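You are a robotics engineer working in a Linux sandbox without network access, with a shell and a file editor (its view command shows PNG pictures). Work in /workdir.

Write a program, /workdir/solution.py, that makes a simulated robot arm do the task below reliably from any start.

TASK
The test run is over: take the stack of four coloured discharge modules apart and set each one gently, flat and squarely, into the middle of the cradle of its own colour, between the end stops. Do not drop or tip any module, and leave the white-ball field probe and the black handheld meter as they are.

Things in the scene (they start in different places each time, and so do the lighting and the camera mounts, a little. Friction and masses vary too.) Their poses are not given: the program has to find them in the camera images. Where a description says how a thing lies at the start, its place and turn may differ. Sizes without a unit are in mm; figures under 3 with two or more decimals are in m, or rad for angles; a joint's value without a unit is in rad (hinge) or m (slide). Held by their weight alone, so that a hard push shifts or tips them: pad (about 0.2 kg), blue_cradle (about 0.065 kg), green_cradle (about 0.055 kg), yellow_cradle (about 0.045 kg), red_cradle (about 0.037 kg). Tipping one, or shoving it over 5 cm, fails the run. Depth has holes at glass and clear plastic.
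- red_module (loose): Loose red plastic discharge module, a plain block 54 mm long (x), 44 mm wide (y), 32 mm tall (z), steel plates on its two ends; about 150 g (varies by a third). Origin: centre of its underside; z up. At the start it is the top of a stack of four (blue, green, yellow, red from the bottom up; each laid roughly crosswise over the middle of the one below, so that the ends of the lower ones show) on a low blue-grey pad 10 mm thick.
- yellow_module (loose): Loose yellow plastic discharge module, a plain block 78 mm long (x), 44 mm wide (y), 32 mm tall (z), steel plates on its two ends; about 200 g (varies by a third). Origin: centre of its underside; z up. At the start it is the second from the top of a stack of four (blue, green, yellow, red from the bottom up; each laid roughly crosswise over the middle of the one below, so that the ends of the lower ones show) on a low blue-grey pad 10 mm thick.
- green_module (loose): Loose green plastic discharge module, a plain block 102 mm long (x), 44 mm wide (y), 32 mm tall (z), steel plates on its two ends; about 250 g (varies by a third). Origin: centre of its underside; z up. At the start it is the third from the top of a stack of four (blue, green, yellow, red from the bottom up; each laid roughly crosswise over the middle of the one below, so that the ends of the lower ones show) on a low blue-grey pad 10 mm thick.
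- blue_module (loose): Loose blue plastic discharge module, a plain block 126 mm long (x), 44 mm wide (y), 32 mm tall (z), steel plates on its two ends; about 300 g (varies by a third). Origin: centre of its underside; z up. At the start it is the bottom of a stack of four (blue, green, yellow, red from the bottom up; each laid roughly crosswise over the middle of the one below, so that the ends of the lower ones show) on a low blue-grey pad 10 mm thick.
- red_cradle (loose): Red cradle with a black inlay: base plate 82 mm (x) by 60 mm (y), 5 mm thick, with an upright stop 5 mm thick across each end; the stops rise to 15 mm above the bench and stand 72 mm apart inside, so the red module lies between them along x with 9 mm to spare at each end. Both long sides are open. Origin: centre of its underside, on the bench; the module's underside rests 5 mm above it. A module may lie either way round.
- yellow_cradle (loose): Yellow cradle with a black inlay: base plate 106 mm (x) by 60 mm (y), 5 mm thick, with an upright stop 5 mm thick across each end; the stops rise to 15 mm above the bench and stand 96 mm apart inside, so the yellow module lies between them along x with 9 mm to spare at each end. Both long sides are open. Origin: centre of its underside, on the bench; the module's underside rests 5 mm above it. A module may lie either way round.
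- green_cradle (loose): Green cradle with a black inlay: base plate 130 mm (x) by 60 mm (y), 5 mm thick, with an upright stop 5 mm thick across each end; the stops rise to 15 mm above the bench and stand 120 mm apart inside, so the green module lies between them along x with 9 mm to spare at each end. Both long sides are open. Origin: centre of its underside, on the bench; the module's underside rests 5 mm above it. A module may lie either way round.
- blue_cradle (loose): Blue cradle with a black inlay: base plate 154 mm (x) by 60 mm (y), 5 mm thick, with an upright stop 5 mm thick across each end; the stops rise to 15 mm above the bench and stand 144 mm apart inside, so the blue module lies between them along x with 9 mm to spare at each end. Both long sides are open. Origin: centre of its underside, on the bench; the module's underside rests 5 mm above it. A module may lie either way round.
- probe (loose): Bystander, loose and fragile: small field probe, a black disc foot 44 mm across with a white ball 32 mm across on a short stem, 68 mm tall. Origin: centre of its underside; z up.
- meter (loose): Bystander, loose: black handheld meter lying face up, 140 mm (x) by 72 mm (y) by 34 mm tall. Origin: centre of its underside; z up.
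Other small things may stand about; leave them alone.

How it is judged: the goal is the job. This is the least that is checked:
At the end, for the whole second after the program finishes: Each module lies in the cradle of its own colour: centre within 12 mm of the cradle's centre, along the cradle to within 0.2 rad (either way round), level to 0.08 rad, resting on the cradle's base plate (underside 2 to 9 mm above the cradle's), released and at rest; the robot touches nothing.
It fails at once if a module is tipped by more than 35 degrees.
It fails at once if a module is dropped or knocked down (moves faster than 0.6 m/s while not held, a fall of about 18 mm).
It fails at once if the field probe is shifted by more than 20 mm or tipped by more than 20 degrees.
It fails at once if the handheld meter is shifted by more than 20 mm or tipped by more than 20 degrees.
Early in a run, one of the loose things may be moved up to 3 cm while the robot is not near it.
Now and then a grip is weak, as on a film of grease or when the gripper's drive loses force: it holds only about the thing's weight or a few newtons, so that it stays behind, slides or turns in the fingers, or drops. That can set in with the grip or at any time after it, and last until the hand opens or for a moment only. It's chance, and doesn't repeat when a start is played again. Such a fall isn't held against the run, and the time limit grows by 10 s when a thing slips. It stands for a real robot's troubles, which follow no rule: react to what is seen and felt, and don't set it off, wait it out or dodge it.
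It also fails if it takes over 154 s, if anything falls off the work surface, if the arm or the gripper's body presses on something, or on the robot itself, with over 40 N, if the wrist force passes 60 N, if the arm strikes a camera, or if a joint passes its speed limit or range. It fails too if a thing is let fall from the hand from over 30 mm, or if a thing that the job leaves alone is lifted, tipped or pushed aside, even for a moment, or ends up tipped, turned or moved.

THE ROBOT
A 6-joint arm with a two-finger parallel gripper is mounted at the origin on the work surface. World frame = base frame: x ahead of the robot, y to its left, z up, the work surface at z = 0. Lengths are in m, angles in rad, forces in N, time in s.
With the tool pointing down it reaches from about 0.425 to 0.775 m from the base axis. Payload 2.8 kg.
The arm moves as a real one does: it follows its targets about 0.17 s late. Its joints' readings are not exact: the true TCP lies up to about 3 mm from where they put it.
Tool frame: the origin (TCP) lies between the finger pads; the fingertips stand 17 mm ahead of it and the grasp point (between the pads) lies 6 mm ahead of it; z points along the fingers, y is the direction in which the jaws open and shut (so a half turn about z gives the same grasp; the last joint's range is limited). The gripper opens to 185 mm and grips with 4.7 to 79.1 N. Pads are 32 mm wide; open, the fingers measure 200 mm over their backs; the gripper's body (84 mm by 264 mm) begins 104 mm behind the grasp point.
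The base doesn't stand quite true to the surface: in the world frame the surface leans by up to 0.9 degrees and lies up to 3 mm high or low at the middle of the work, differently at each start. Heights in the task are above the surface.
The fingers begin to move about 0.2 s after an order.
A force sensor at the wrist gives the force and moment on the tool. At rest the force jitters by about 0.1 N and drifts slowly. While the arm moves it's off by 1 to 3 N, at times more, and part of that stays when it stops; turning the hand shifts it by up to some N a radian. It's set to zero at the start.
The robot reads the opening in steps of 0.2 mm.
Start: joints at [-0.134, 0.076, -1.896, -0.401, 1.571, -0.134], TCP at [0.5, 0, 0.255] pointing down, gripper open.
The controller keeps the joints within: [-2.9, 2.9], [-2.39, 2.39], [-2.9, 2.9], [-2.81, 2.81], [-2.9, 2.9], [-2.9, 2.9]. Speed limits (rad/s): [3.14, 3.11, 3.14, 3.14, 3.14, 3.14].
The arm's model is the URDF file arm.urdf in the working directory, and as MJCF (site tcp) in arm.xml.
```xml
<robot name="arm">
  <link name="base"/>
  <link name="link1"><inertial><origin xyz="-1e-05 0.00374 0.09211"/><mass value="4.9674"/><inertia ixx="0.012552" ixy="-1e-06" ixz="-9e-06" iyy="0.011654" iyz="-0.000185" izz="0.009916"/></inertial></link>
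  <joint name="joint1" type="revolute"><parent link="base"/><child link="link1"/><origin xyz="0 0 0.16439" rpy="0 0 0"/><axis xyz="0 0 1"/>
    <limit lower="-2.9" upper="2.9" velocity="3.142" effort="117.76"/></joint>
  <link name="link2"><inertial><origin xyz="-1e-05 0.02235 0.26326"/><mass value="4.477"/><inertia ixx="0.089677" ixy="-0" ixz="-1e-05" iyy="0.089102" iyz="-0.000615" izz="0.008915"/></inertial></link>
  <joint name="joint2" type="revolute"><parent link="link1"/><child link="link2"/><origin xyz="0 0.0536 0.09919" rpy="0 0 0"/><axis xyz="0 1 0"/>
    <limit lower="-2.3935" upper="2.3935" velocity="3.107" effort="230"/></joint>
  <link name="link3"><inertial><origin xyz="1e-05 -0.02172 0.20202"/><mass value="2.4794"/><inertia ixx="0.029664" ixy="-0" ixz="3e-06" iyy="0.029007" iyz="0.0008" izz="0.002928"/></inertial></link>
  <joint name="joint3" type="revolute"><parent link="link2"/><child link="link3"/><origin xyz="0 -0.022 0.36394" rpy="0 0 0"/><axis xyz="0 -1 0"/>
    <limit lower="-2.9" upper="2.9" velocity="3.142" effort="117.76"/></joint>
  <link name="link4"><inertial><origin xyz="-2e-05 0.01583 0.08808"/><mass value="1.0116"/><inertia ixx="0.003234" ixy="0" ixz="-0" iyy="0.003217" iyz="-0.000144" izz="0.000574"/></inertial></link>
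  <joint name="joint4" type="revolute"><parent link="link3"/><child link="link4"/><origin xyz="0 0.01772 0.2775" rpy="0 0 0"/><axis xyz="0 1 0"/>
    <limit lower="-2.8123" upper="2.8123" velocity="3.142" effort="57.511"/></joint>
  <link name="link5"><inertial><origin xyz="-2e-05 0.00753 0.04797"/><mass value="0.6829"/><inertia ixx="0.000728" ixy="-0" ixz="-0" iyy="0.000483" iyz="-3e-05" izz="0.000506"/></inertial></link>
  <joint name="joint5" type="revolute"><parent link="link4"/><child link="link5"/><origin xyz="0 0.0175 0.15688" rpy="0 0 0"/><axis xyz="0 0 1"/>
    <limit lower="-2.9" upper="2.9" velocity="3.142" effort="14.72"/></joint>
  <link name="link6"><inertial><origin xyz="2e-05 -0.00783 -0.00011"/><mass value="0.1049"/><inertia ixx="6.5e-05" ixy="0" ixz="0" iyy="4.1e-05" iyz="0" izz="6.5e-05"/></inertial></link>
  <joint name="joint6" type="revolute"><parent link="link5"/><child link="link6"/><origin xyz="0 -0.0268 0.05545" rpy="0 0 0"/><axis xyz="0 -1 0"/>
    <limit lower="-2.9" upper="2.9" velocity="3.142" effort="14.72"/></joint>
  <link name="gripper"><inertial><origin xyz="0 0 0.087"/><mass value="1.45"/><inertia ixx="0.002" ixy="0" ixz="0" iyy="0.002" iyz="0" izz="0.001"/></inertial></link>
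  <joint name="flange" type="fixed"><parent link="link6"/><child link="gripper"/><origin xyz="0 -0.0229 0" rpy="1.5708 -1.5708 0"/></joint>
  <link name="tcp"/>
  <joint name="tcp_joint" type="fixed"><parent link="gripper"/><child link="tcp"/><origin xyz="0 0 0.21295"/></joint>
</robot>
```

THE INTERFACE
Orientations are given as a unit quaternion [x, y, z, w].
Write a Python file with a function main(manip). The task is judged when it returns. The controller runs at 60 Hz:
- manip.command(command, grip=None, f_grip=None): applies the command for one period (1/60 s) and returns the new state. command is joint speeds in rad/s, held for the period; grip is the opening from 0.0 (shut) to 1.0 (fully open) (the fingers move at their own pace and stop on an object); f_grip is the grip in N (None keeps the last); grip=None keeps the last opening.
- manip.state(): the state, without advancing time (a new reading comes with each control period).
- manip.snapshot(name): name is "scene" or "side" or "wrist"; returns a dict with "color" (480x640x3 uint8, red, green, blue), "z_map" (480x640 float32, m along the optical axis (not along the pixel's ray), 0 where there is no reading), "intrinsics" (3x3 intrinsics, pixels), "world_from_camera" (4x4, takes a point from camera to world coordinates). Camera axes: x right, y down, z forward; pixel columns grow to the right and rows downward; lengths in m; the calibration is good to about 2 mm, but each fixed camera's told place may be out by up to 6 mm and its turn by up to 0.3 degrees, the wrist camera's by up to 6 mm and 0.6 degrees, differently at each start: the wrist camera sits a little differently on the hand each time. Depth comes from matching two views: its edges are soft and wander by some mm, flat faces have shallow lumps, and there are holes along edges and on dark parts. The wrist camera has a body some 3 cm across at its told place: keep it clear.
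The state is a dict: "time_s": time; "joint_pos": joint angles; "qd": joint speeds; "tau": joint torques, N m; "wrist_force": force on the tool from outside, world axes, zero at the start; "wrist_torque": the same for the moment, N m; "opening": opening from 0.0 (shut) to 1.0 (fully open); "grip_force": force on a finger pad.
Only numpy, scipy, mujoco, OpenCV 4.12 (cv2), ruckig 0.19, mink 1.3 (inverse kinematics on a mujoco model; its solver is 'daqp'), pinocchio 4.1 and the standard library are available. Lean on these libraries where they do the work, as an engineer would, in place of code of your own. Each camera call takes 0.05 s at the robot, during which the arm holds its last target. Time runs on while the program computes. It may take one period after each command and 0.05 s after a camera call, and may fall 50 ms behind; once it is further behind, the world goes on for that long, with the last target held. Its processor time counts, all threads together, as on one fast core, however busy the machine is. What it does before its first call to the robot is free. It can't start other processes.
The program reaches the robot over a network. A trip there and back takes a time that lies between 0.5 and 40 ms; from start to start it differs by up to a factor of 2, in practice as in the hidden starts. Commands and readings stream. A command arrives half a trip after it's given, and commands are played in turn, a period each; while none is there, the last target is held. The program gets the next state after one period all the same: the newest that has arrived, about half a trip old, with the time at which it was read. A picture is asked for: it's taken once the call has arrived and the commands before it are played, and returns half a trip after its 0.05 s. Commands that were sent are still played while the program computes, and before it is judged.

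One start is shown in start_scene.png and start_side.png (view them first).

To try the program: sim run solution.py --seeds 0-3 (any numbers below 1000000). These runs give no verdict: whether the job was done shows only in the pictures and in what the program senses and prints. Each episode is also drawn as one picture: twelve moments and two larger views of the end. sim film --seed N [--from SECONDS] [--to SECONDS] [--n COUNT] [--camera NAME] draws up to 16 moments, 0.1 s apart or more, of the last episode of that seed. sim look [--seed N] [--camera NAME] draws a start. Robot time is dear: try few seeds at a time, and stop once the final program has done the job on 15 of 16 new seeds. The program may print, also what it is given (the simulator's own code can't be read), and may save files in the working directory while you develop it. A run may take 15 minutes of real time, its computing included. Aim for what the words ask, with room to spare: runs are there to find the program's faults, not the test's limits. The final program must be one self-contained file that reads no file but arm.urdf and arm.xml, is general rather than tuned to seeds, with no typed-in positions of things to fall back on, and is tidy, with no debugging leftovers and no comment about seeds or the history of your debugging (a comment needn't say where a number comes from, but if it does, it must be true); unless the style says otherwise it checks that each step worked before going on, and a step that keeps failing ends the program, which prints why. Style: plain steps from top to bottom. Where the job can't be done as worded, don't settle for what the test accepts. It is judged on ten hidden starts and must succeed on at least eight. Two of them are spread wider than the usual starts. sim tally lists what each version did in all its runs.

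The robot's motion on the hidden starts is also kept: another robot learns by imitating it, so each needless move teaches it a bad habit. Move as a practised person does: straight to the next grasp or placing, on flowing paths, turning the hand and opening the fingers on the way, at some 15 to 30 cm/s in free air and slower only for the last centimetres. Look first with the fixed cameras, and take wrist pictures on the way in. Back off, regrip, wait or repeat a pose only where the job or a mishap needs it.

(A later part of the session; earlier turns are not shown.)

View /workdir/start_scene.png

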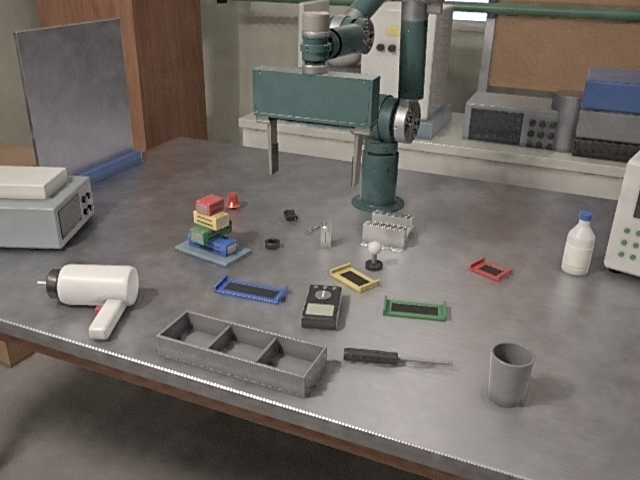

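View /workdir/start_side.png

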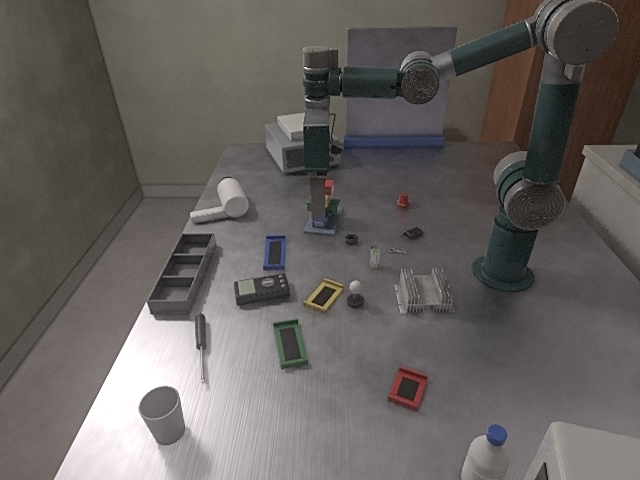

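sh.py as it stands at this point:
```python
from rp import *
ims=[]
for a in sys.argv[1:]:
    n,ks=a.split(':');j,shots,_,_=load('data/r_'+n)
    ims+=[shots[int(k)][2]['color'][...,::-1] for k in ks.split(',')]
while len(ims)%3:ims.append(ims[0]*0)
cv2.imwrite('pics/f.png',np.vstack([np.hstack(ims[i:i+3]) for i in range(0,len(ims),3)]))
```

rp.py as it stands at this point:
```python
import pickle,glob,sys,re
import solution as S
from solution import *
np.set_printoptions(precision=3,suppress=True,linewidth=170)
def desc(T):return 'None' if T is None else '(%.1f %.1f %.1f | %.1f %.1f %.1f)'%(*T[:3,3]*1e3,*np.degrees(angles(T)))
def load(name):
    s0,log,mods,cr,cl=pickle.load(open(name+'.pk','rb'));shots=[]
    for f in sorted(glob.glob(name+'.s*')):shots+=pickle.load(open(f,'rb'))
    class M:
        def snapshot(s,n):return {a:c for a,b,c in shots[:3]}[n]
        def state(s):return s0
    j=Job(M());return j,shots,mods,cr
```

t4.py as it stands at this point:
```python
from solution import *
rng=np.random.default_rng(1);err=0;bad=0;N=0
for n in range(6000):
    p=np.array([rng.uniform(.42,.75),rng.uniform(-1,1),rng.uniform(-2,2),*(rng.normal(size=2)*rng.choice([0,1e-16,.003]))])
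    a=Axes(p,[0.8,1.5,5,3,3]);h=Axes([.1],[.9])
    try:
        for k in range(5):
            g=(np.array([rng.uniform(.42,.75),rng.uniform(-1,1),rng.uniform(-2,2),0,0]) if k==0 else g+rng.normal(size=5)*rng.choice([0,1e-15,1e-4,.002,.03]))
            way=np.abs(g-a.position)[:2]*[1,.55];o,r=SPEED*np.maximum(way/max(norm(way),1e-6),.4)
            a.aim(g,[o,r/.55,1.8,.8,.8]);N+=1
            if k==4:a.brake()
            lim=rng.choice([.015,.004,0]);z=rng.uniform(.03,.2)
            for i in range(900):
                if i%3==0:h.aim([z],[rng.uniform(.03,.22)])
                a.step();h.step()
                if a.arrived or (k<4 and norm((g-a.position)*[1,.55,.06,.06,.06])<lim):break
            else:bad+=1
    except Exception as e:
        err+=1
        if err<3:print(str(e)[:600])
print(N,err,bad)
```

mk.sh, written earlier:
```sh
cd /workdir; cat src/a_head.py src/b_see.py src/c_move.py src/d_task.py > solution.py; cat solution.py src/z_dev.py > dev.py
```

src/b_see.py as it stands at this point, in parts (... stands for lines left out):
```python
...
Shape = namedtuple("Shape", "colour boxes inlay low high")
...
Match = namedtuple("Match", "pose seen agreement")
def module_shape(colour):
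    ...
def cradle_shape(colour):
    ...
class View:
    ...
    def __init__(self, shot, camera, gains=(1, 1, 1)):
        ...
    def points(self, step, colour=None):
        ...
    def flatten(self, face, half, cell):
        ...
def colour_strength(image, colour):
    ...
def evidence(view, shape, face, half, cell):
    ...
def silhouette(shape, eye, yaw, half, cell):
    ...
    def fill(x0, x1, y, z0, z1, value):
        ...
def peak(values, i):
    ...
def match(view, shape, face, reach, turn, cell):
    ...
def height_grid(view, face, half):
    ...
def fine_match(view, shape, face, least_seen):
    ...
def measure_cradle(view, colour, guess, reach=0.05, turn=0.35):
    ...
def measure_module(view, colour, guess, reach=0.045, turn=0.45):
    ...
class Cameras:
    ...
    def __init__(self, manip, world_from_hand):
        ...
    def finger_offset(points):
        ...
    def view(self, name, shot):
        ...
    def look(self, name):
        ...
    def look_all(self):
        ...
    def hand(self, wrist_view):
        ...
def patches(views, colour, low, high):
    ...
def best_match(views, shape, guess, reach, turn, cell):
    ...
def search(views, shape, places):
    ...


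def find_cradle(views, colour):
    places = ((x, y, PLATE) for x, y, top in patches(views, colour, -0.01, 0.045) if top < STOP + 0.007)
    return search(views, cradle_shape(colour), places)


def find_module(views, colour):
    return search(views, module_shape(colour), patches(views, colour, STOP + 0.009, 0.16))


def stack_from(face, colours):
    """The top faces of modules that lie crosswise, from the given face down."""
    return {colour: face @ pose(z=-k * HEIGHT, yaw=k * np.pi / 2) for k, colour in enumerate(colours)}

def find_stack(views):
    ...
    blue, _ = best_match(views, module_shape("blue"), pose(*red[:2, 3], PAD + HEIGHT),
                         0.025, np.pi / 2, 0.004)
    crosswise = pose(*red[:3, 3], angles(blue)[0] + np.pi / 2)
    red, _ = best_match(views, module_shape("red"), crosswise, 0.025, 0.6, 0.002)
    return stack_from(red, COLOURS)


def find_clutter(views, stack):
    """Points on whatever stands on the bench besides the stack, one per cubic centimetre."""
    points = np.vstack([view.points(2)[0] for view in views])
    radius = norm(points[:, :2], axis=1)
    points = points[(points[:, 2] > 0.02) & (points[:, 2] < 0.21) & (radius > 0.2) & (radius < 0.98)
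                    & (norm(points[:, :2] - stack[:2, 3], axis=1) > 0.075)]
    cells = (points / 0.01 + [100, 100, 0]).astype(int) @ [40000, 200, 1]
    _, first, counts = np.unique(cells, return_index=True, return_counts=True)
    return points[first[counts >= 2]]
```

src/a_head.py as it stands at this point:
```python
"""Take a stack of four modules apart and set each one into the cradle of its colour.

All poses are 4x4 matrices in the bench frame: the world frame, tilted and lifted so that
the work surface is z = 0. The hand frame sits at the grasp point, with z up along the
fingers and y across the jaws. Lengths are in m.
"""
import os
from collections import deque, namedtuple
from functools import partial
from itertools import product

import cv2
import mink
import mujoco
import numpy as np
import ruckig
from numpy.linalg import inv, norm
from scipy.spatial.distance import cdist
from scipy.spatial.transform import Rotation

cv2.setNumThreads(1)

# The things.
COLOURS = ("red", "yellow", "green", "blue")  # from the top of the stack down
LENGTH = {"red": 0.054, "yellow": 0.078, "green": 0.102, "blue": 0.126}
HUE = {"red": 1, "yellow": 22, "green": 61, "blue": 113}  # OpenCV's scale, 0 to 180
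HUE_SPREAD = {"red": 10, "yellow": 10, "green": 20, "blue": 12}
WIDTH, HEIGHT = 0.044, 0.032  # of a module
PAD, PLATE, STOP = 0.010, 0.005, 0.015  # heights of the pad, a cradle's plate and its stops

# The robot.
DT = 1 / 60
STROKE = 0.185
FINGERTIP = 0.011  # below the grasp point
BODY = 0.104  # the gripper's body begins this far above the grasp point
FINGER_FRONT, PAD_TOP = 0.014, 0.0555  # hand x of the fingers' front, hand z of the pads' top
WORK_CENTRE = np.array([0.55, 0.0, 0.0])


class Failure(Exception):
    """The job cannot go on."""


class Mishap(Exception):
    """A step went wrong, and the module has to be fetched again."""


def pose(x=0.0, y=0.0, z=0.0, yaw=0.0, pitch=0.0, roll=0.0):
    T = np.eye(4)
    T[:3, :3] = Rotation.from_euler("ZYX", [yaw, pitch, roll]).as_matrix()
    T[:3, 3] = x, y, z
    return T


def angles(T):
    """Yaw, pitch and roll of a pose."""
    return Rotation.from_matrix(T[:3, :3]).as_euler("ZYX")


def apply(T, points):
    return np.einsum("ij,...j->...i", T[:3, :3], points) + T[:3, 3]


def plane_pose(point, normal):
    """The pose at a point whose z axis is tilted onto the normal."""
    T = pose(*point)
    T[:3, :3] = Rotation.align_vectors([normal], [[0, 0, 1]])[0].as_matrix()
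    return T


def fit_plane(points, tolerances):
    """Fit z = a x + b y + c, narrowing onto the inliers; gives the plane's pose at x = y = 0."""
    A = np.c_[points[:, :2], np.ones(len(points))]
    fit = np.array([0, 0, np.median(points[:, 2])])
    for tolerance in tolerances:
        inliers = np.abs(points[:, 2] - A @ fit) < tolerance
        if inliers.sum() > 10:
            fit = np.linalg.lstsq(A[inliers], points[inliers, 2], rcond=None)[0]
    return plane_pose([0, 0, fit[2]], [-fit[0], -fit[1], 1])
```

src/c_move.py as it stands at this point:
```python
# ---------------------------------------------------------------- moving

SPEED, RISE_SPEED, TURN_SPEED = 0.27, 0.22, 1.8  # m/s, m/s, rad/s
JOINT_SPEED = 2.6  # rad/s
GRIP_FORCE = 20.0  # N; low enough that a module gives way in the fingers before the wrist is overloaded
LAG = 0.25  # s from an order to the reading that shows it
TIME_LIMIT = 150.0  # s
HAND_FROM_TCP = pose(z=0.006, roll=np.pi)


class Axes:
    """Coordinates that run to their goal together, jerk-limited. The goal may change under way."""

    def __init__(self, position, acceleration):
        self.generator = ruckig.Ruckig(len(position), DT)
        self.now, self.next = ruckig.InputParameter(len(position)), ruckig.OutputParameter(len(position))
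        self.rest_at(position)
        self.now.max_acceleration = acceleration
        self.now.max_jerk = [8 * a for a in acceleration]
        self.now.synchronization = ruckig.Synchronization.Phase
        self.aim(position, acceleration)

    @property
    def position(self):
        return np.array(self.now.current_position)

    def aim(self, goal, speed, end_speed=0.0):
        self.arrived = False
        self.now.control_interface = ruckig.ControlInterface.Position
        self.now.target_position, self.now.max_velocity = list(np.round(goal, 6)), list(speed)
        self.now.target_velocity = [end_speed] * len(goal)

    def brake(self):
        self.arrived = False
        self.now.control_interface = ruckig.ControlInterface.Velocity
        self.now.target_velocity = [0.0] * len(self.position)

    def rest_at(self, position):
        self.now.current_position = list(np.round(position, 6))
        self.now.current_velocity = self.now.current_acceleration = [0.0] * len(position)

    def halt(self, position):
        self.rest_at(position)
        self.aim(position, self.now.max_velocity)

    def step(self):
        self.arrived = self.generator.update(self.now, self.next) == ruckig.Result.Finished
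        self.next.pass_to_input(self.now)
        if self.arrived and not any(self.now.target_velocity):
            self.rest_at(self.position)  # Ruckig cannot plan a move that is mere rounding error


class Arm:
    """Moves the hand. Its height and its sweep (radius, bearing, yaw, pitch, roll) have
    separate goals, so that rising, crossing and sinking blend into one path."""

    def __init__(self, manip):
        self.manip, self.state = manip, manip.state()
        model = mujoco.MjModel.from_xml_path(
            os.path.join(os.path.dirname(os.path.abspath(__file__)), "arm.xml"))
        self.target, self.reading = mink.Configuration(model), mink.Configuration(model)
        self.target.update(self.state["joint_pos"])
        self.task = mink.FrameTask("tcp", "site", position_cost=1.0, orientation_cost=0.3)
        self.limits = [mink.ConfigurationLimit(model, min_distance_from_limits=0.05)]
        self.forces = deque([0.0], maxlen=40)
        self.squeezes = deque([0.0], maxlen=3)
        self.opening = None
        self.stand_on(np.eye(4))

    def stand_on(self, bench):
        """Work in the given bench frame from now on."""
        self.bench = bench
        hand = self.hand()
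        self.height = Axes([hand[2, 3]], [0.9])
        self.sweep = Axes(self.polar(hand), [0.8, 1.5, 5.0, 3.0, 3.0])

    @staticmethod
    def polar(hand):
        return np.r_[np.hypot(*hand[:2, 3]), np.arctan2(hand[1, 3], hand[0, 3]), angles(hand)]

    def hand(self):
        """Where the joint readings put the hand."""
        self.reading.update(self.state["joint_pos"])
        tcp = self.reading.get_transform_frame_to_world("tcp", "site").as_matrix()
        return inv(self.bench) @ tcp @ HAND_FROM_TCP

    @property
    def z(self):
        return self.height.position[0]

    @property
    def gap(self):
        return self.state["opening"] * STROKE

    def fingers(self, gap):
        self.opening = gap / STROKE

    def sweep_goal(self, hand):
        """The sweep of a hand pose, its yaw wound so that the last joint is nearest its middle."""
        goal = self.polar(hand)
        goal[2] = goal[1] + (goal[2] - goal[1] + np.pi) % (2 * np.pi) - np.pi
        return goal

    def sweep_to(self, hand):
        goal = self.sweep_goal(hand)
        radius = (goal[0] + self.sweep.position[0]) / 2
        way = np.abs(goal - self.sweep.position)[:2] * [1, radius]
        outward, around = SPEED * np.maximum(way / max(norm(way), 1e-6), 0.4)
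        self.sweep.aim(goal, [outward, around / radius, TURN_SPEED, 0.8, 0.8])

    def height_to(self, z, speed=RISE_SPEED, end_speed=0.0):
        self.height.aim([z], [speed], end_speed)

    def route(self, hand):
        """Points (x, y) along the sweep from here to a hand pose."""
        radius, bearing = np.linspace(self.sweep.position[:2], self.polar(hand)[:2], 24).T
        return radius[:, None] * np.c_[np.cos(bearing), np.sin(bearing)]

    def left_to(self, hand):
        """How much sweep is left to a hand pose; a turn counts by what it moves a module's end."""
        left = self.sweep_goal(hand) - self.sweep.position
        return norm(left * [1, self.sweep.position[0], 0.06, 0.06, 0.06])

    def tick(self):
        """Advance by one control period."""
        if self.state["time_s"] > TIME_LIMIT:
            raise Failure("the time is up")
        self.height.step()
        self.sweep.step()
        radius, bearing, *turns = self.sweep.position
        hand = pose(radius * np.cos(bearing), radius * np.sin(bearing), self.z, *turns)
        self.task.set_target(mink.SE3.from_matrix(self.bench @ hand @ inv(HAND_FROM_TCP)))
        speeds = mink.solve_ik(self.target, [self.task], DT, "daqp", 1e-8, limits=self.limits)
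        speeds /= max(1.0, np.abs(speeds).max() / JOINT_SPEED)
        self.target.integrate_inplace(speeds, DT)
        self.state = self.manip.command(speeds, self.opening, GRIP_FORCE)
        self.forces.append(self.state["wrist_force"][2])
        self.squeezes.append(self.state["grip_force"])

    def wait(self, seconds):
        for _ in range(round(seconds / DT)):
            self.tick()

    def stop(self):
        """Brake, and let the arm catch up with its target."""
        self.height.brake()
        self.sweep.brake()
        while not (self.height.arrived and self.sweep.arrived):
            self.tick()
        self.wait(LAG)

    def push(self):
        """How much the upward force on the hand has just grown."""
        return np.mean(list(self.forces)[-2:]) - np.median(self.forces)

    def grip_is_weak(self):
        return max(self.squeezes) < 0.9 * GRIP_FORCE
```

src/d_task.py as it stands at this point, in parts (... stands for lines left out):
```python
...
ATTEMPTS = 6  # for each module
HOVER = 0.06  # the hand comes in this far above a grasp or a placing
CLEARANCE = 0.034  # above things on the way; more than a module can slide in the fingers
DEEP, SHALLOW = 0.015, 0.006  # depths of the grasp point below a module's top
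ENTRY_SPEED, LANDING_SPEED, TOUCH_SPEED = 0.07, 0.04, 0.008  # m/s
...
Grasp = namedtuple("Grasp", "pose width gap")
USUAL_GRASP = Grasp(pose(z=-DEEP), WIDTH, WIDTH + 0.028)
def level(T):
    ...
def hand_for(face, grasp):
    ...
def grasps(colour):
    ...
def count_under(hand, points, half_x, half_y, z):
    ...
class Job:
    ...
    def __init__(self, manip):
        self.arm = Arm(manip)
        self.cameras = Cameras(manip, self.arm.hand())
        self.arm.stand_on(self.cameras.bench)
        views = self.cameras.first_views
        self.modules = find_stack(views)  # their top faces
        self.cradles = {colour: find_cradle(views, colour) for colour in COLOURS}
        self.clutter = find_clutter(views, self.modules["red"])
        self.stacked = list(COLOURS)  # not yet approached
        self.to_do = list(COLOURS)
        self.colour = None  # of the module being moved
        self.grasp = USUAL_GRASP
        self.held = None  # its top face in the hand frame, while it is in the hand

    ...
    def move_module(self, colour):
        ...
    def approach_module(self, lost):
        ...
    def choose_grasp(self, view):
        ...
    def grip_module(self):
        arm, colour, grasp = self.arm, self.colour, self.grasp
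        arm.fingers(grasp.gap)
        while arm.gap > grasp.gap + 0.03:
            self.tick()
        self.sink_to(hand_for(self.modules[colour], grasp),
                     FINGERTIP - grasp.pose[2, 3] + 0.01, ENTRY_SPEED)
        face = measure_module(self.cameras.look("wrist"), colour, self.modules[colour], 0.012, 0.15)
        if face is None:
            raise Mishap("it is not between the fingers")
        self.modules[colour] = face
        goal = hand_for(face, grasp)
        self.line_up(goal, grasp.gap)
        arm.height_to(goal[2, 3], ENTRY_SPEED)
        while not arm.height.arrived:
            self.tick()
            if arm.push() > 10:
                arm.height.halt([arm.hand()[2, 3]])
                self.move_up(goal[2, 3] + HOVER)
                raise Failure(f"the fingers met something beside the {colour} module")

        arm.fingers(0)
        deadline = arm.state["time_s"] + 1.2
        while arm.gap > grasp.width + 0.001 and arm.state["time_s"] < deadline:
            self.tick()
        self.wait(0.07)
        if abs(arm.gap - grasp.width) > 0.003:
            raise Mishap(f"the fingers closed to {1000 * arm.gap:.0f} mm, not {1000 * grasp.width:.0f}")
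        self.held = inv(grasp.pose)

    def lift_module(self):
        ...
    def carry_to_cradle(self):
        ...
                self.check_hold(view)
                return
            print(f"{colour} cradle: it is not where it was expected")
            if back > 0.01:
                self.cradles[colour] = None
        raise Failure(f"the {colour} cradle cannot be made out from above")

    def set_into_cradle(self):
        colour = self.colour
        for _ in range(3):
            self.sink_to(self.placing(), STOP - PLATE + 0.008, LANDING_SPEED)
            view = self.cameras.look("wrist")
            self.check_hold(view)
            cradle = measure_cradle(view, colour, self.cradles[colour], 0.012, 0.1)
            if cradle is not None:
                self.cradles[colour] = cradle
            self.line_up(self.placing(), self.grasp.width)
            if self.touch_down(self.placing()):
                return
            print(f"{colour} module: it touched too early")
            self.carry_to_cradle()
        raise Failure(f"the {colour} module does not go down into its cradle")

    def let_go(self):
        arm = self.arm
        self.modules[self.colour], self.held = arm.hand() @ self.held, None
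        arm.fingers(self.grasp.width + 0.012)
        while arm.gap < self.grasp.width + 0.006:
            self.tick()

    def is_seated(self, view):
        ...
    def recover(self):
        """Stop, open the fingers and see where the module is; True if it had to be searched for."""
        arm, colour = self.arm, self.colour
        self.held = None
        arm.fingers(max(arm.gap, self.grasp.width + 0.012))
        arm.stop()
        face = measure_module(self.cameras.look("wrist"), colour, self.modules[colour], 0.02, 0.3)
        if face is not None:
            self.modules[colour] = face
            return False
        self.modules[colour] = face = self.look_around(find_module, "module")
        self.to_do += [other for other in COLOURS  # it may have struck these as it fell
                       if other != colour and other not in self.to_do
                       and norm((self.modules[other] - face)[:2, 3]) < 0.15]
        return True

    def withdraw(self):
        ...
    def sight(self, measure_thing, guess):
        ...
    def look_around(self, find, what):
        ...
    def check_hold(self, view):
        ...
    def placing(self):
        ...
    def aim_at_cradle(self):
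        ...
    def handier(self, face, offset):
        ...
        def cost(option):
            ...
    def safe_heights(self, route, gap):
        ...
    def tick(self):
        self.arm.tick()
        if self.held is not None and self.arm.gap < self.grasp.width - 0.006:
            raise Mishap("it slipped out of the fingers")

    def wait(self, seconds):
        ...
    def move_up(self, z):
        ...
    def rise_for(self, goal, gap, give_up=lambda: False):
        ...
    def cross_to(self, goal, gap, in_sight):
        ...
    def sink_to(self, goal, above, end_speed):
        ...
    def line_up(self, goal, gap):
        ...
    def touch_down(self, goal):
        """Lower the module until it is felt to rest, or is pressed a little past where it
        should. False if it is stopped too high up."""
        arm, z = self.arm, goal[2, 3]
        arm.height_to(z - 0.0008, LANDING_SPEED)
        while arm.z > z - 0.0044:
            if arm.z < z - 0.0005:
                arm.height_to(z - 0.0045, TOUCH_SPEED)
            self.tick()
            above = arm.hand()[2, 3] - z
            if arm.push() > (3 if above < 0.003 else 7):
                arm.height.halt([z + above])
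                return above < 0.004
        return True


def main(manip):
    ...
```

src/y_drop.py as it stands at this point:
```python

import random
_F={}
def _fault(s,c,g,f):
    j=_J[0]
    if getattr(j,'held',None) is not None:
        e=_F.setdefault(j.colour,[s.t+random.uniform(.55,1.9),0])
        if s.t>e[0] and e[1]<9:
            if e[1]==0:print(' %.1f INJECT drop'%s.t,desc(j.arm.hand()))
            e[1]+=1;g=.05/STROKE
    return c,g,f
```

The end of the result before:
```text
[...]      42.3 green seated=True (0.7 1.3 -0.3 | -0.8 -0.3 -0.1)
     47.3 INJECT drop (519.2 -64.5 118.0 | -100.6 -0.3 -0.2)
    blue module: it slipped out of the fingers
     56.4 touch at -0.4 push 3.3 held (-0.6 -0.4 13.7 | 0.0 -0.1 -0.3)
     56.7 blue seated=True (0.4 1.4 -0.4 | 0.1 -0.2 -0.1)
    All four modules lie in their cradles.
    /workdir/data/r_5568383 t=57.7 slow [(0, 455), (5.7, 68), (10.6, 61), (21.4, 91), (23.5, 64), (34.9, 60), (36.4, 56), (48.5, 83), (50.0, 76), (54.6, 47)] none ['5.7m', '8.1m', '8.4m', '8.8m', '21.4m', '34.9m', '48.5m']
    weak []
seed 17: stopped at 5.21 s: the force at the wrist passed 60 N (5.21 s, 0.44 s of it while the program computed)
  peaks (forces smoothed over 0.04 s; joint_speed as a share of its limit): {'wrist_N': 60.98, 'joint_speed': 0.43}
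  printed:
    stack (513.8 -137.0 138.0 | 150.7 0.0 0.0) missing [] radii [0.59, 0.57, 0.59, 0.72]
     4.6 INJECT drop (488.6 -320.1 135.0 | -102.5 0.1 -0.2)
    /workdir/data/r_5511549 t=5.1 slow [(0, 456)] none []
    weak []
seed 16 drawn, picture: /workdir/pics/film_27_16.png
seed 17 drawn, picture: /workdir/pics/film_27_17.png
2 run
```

```bash
cd /workdir; cat data/r_5511549.txt; echo; head -12 data/r_5568383.txt; sim film --seed 17 --from 4.4 --to 5.2 --n 8 --camera wrist;  python plot.py data/r_5511549.pk 3.5 5.3; python sh.py 5568383:5,9,10,11,15,16
```

View /workdir/pics/plot.png

View /workdir/pics/f.png

```text
  1.4 #3 module red (514.4 -137.7 138.0 | -29.9 0.0 -0.3) d=(0.9 -0.3 0.0 | -0.6 0.0 -0.3)
  1.9 #4 module red (514.8 -138.4 137.9 | -29.2 0.0 -0.0) d=(0.7 -0.4 -0.1 | 0.7 -0.0 0.2)
  4.5 #5 cradle red (484.8 -350.1 4.6 | -111.0 0.0 0.0) d=(-2.4 4.3 -0.4 | 0.1 0.0 0.0)
  4.5 #5 module red (496.6 -296.0 165.2 | -94.2 -0.1 0.1) d=(-0.8 0.4 -1.2 | -0.7 -0.1 0.1)
  1.3 #3 module red (506.8 -109.3 137.8 | -5.2 0.0 -0.1) d=(0.5 -0.9 -0.2 | 0.4 0.0 -0.1)
  1.8 #4 module red (507.2 -109.8 137.7 | -5.6 0.0 0.2) d=(0.5 -0.4 -0.1 | -0.3 -0.0 0.3)
  4.5 #5 cradle red (354.8 -201.2 5.1 | -104.4 0.0 0.0) d=(-28.9 -17.7 0.1 | -0.8 0.0 0.0)
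  4.5 #5 module red (401.8 -205.6 166.5 | -83.1 -0.0 -0.2) d=(-0.6 0.3 -1.3 | -0.6 -0.0 -0.4)
  5.7 #6 module red None d=None
  8.1 #10 module red None d=None
  8.4 #11 module red None d=None
  8.8 #12 module red None d=None
 10.6 #16 module red (392.1 -214.5 37.2 | -102.8 -0.5 0.0) d=(0.6 -9.2 0.2 | -6.3 -0.5 0.0)
 10.6 #16 module red (392.1 -214.4 37.1 | -102.8 -0.2 -0.2) d=(-0.1 0.0 -0.1 | 0.0 0.3 -0.2)
 10.6 #16 cradle red (370.2 -205.0 5.0 | -105.0 0.0 0.0) d=(-0.2 15.9 -0.1 | -0.6 0.0 0.0)
 12.1 #17 module red (392.2 -214.6 36.7 | -102.8 -0.4 -0.1) d=(0.2 0.1 -0.4 | -0.0 -0.2 0.0)
picture: /workdir/pics/part_1_17.png
```

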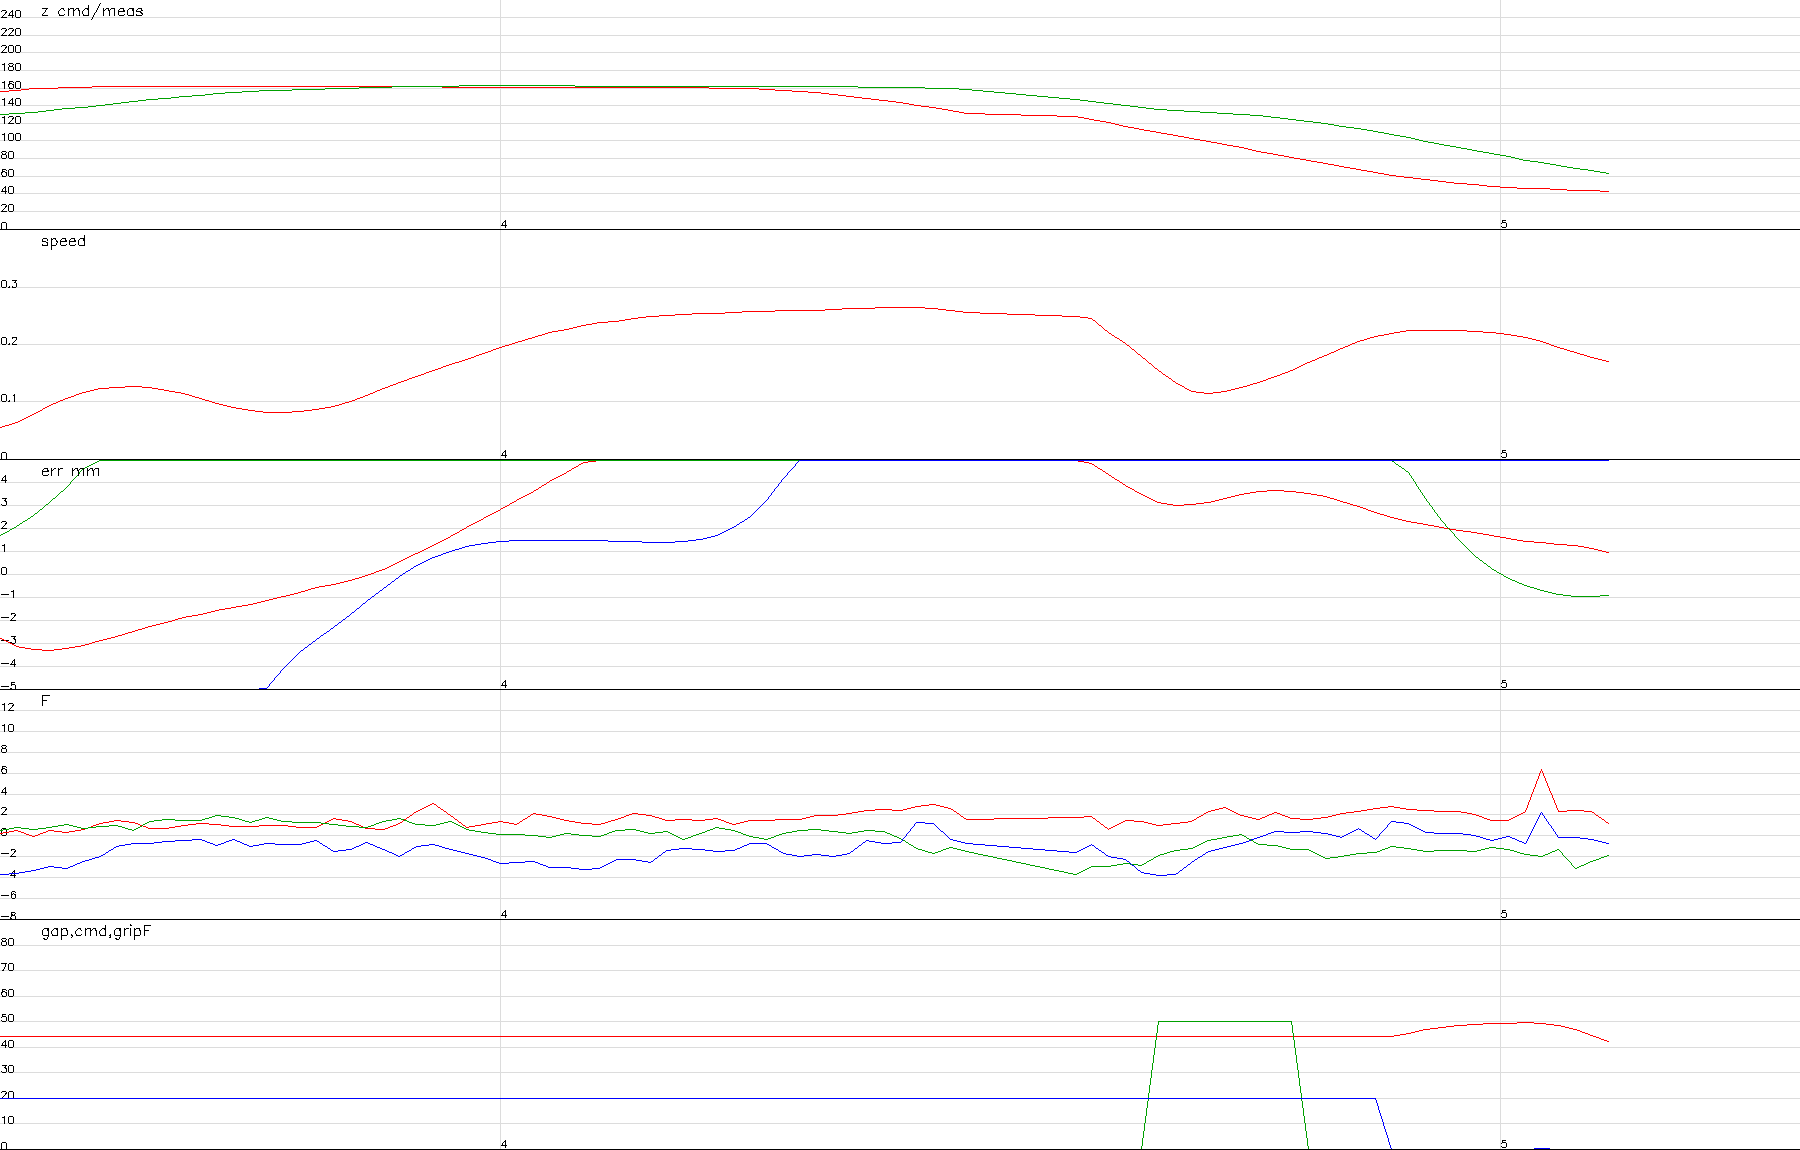

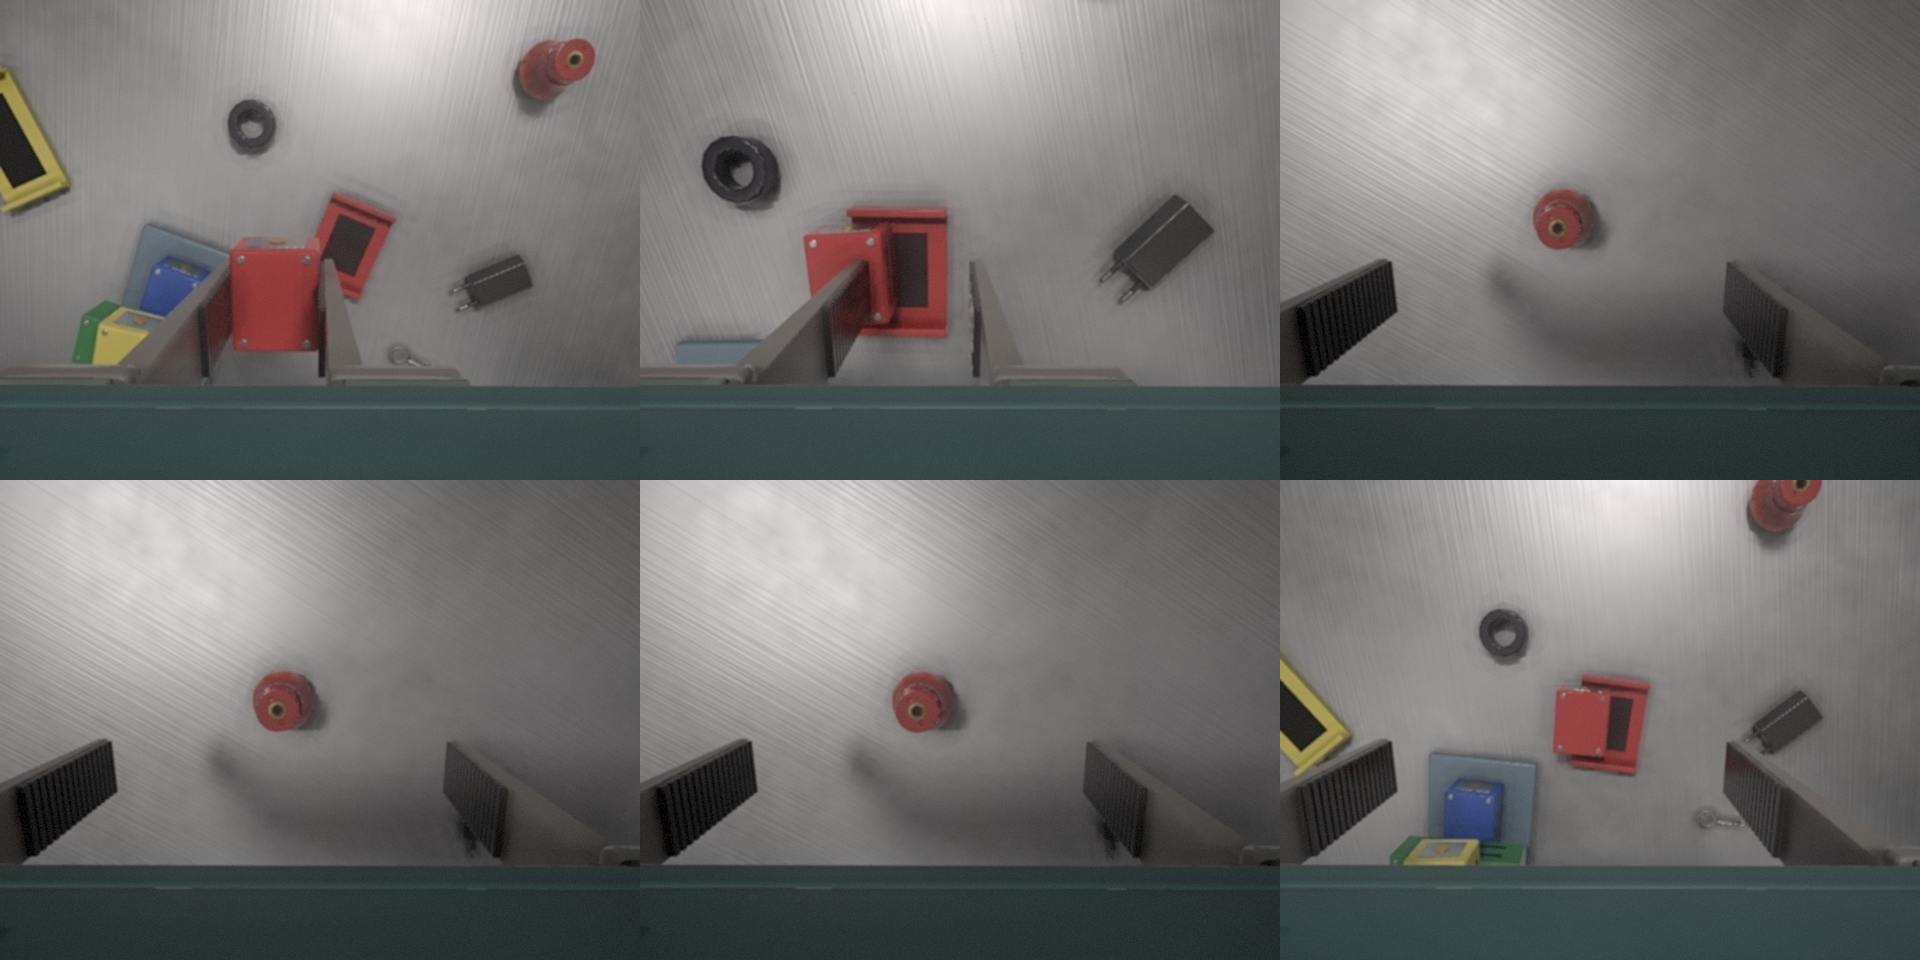

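```bash
cd /workdir; cat > t5.py <<'E'
from rp import *
for n in ('5568383','5447731','5414531'):
    j,shots,mods,cr=load('data/r_'+n)
    L={int(l.split()[1][1:]):l.split()[3] for l in open('data/r_%s.txt'%n)}
    for k in range(3,len(shots)-3):
        if shots[k][0]=='scene':
            V=[j.cameras.view(a,d) for a,t,d in shots[k:k+3]];c=L[k-1];sh=module_shape(c);o=[]
            for p in patches(V,c,STOP+.009,.16):
                f,_=best_match(V,sh,pose(*p),.05,1.57,.004);f,v=best_match(V,sh,f,.025,.15,.002)
                if v>.2:o.append('(%.2f %.2f %.3f) %.2f'%(*f[:3,3],v))
            print(n,shots[k][1],c,o)
E
python t5.py
```

```text
5568383 5.6917 red ['(0.23 -0.36 0.040) 0.40']
5568383 8.7667 red ['(0.40 -0.21 0.037) 1.02', '(0.24 -0.36 0.046) 0.71']
5568383 21.3917 yellow ['(0.69 -0.24 0.055) 0.70', '(0.68 -0.25 0.035) 1.80', '(0.68 -0.25 0.039) 1.98']
5568383 34.8583 green ['(0.60 0.13 0.032) 2.07', '(0.60 0.13 0.032) 2.07', '(0.60 0.13 0.032) 2.08', '(0.60 0.13 0.032) 2.00', '(0.60 0.13 0.032) 2.09']
5568383 48.4583 blue ['(0.55 0.04 0.033) 2.50', '(0.55 0.04 0.032) 2.54', '(0.55 0.04 0.032) 2.51', '(0.07 -0.88 0.033) 0.78', '(0.07 -0.88 0.035) 0.83']
5447731 5.725 red ['(0.43 -0.21 0.037) 1.38', '(0.23 -0.36 0.040) 0.36']
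5447731 19.1 yellow ['(0.60 -0.15 0.038) 1.70', '(0.56 -0.13 0.060) 0.26']
5447731 31.1417 green ['(0.62 0.09 0.033) 1.08', '(0.61 0.09 0.033) 1.11', '(0.61 0.09 0.033) 1.07']
5414531 5.25 red ['(0.48 -0.12 0.054) 1.18', '(0.22 -0.35 0.045) 0.63']
5414531 7.325 red ['(0.48 -0.12 0.054) 1.27', '(0.22 -0.36 0.041) 0.97']
5414531 8.45 red ['(0.48 -0.12 0.054) 1.31', '(0.22 -0.36 0.040) 0.92']
5414531 9.5167 red ['(0.48 -0.12 0.054) 1.32', '(0.22 -0.36 0.044) 1.01']
5414531 10.575 red ['(0.48 -0.12 0.054) 1.32', '(0.22 -0.36 0.041) 0.94']
5414531 11.6333 red ['(0.48 -0.12 0.054) 1.33', '(0.22 -0.36 0.041) 0.98']
```

```bash
cd /workdir; python - <<'E'
def rep(a,b):
    global s
    assert a in s,a
    s=s.replace(a,b)
s=open('src/b_see.py').read()
rep('''def find_module(views, colour):
    return search(views, module_shape(colour), patches(views, colour, STOP + 0.009, 0.16))
''','''def find_module(views, colour, near, first_views, stack):
    """A module that has fallen near a point. Things of its colour that stood apart from the
    stack in the first views are passed over."""
    heights = STOP + 0.009, 0.16
    others = [p[:2] for p in patches(first_views, colour, *heights) if dist(p[:2], stack) > 0.1]
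    places = (p for p in patches(views, colour, *heights)
              if dist(p[:2], near) < 0.35 and all(dist(p[:2], other) > 0.04 for other in others))
    return search(views, module_shape(colour), places)
''')
rep('''def find_clutter(views, stack):''','''def find_clutter(views, stack):''')
rep("points[:, :2] - stack[:2, 3]","points[:, :2] - stack")
open('src/b_see.py','w').write(s)
s=open('src/a_head.py').read()
rep("from itertools import product\n","from itertools import product\nfrom math import dist\n")
open('src/a_head.py','w').write(s)
s=open('src/c_move.py').read()
rep('''        self.now.synchronization = ruckig.Synchronization.Phase
''','')
rep('''ControlInterface.Position
''','''ControlInterface.Position
        self.now.synchronization = ruckig.Synchronization.Phase
''')
rep('''ControlInterface.Velocity
''','''ControlInterface.Velocity
        self.now.synchronization = ruckig.Synchronization.No
''')
rep('''        """Brake, and let the arm catch up with its target."""
        self.height.brake()
''','''        """Brake, and let the arm catch up with its target. A descent is cut off at once."""
        self.height.brake()
        if self.z < self.hand()[2, 3] - 0.003:
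            self.stop_sinking()
''')
rep('''    def stop(self):''','''    def stop_sinking(self):
        """Take the target back up to where the lagging hand is."""
        self.height.halt([self.hand()[2, 3]])

    def stop(self):''')
open('src/c_move.py','w').write(s)
s=open('src/d_task.py').read()
rep("arm.height.halt([arm.hand()[2, 3]])","arm.stop_sinking()")
rep("arm.height.halt([z + above])","arm.stop_sinking()")
rep('''        self.clutter = find_clutter(views, self.modules["red"])''','''        self.stack = self.modules["red"][:2, 3]
        self.clutter = find_clutter(views, self.stack)''')
rep('''        self.modules[colour] = face = self.look_around(find_module, "module")
''','''        find = partial(find_module, near=arm.hand()[:2, 3], first_views=self.cameras.first_views,
                       stack=self.stack)
        self.modules[colour] = face = self.look_around(find, "module")
''')
a=s.index("    def set_into_cradle");b=s.index("    def let_go")
s=s[:a]+'''    def set_into_cradle(self):
        """Sink fast only while the fingertips would clear the module, should it fall out now."""
        colour = self.colour
        for attempt in range(3):
            self.sink_to(self.placing(), DEEP + FINGERTIP + 0.002, LANDING_SPEED)
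            view = self.cameras.look("wrist")
            self.check_hold(view)
            cradle = measure_cradle(view, colour, self.cradles[colour], 0.012, 0.1)
            if cradle is not None:
                self.cradles[colour] = cradle
            if cradle is not None or attempt > 0:
                self.line_up(self.placing(), self.grasp.width)
                if self.touch_down(self.placing()):
                    return
            print(f"{colour} module: its cradle was not where it had been seen")
            self.carry_to_cradle()
        raise Failure(f"the {colour} module does not go down into its cradle")

'''+s[b:]
rep('''its cradle was not where it had been seen''','''the way into its cradle was not as measured''')
rep("self.arm.gap < self.grasp.width - 0.006","self.arm.gap < self.grasp.width - 0.004")
open('src/d_task.py','w').write(s)
E
sh mk.sh; python t4.py | tail -1; cat > src/y_drop.py <<'E'

_F={}
def _fault(s,c,g,f):
    j=_J[0]
    if getattr(j,'held',None) is not None and j.cradles[j.colour] is not None:
        e=_F.setdefault(j.colour,[False,0]);p=j.placing()
        if j.arm.left_to(p)<.02 and j.arm.z-p[2,3]<{'red':.09,'yellow':.055,'green':.035,'blue':.022}[j.colour]:e[0]=True
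        if e[0] and e[1]<4:
            if e[1]==0:print(' %.1f INJECT drop'%s.t,desc(j.arm.hand()))
            e[1]+=1;g=.06/STROKE
    return c,g,f
E
cat dev.py src/y_drop.py > dev_drop.py; rm data/r_5*.s*; sim run dev_drop.py --seeds 17-18
```

```text
30000 0 0
seed 17: ran (46.55 s, 0.53 s of it while the program computed)
  peaks (forces smoothed over 0.04 s; joint_speed as a share of its limit): {'wrist_N': 26.63, 'joint_speed': 0.69}
  printed:
    stack (513.8 -137.0 138.0 | 150.7 0.0 0.0) missing [] radii [0.59, 0.57, 0.59, 0.72]
     4.6 INJECT drop (490.0 -317.0 136.9 | -101.9 -0.1 -0.2)
    red module: it slipped out of the fingers
      GRASP (0.0 0.0 -6.0 | 0.0 0.0 0.0) 0.072
     13.3 touch at 0.1 push 3.2 held (0.2 -0.1 1.1 | -0.0 0.3 -0.0)
     13.6 red seated=True (-0.9 0.5 0.1 | 1.0 0.0 -0.1)
     18.8 INJECT drop (565.1 126.6 87.7 | -120.1 -0.1 0.1)
     19.1 touch at 4.6 push 1.1 held (1.2 -1.8 -29.1 | 0.0 -0.7 -0.7)
     19.8 yellow seated=False (-3.6 -1.6 -0.1 | 4.0 -0.3 -0.1)
    yellow module: it does not lie squarely in its cradle
     20.5 yellow seated=False (-3.6 -1.7 -0.0 | 4.2 -0.1 -0.4)
     24.9 touch at 0.0 push 3.2 held (0.7 0.2 13.9 | 0.0 -0.1 -0.2)
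     25.2 yellow seated=True (0.3 -0.1 -0.2 | -0.6 -0.2 -0.3)
     31.7 INJECT drop (499.8 337.1 68.5 | -83.9 -0.1 0.3)
    green module: it slipped out of the fingers
     34.3 green seated=True (-1.9 -0.2 0.1 | 0.6 -0.1 -0.2)
     40.6 INJECT drop (636.2 -339.1 51.8 | -83.8 -0.0 0.2)
     41.1 touch at 15.9 push 15.5 held (-0.1 -0.2 13.8 | -0.0 -0.1 -0.1)
    blue module: the way into its cradle was not as measured
     43.6 touch at -0.1 push 3.4 held (-1.9 -0.4 -5.3 | 0.0 0.0 -0.2)
     44.0 blue seated=True (1.6 1.4 -0.1 | -0.4 -0.1 -0.1)
    All four modules lie in their cradles.
    /workdir/data/r_5723772 t=44.9 slow [(0, 504), (5.5, 79), (7.0, 52), (20.5, 58), (31.2, 49), (32.4, 127), (34.3, 88), (39.6, 56), (41.6, 56)] none ['5.0m', '5.5m', '32.4m']
    weak [(10.82, 5, 15.6), (11.92, 4, 9.9)]
seed 18: ran (16.19 s, 0.55 s of it while the program computed)
  peaks (forces smoothed over 0.04 s; joint_speed as a share of its limit): {'wrist_N': 3.89, 'joint_speed': 0.59}
  printed:
    stack (611.2 -266.8 138.0 | 136.1 0.0 0.0) missing [] radii [0.41, 0.65, 0.43, 0.68]
     5.4 INJECT drop (373.0 -283.1 135.4 | -70.5 -0.4 0.1)
    red module: it slipped out of the fingers
    red module: it is not lying flat where it was expected
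    red module: it is not lying flat where it was expected
    red module: it is not lying flat where it was expected
    red module: it is not lying flat where it was expected
    red module: it is not lying flat where it was expected
    Stopped: the red module is not in its cradle after 6 attempts.
    /workdir/data/r_5686947 t=14.2 slow [(0, 688), (6.4, 47), (8.8, 48), (11.4, 48), (12.8, 58)] none ['6.4m', '8.1m', '8.4m', '8.8m', '9.4m', '9.8m', '10.1m', '10.7m', '11.1m', '11.4m', '12.1m', '12.4m', '12.8m', '13.5m', '13.9m', '14.2m']
    weak []
seed 17 drawn, picture: /workdir/pics/film_29_17.png
seed 18 drawn, picture: /workdir/pics/film_29_18.png
2 run
```

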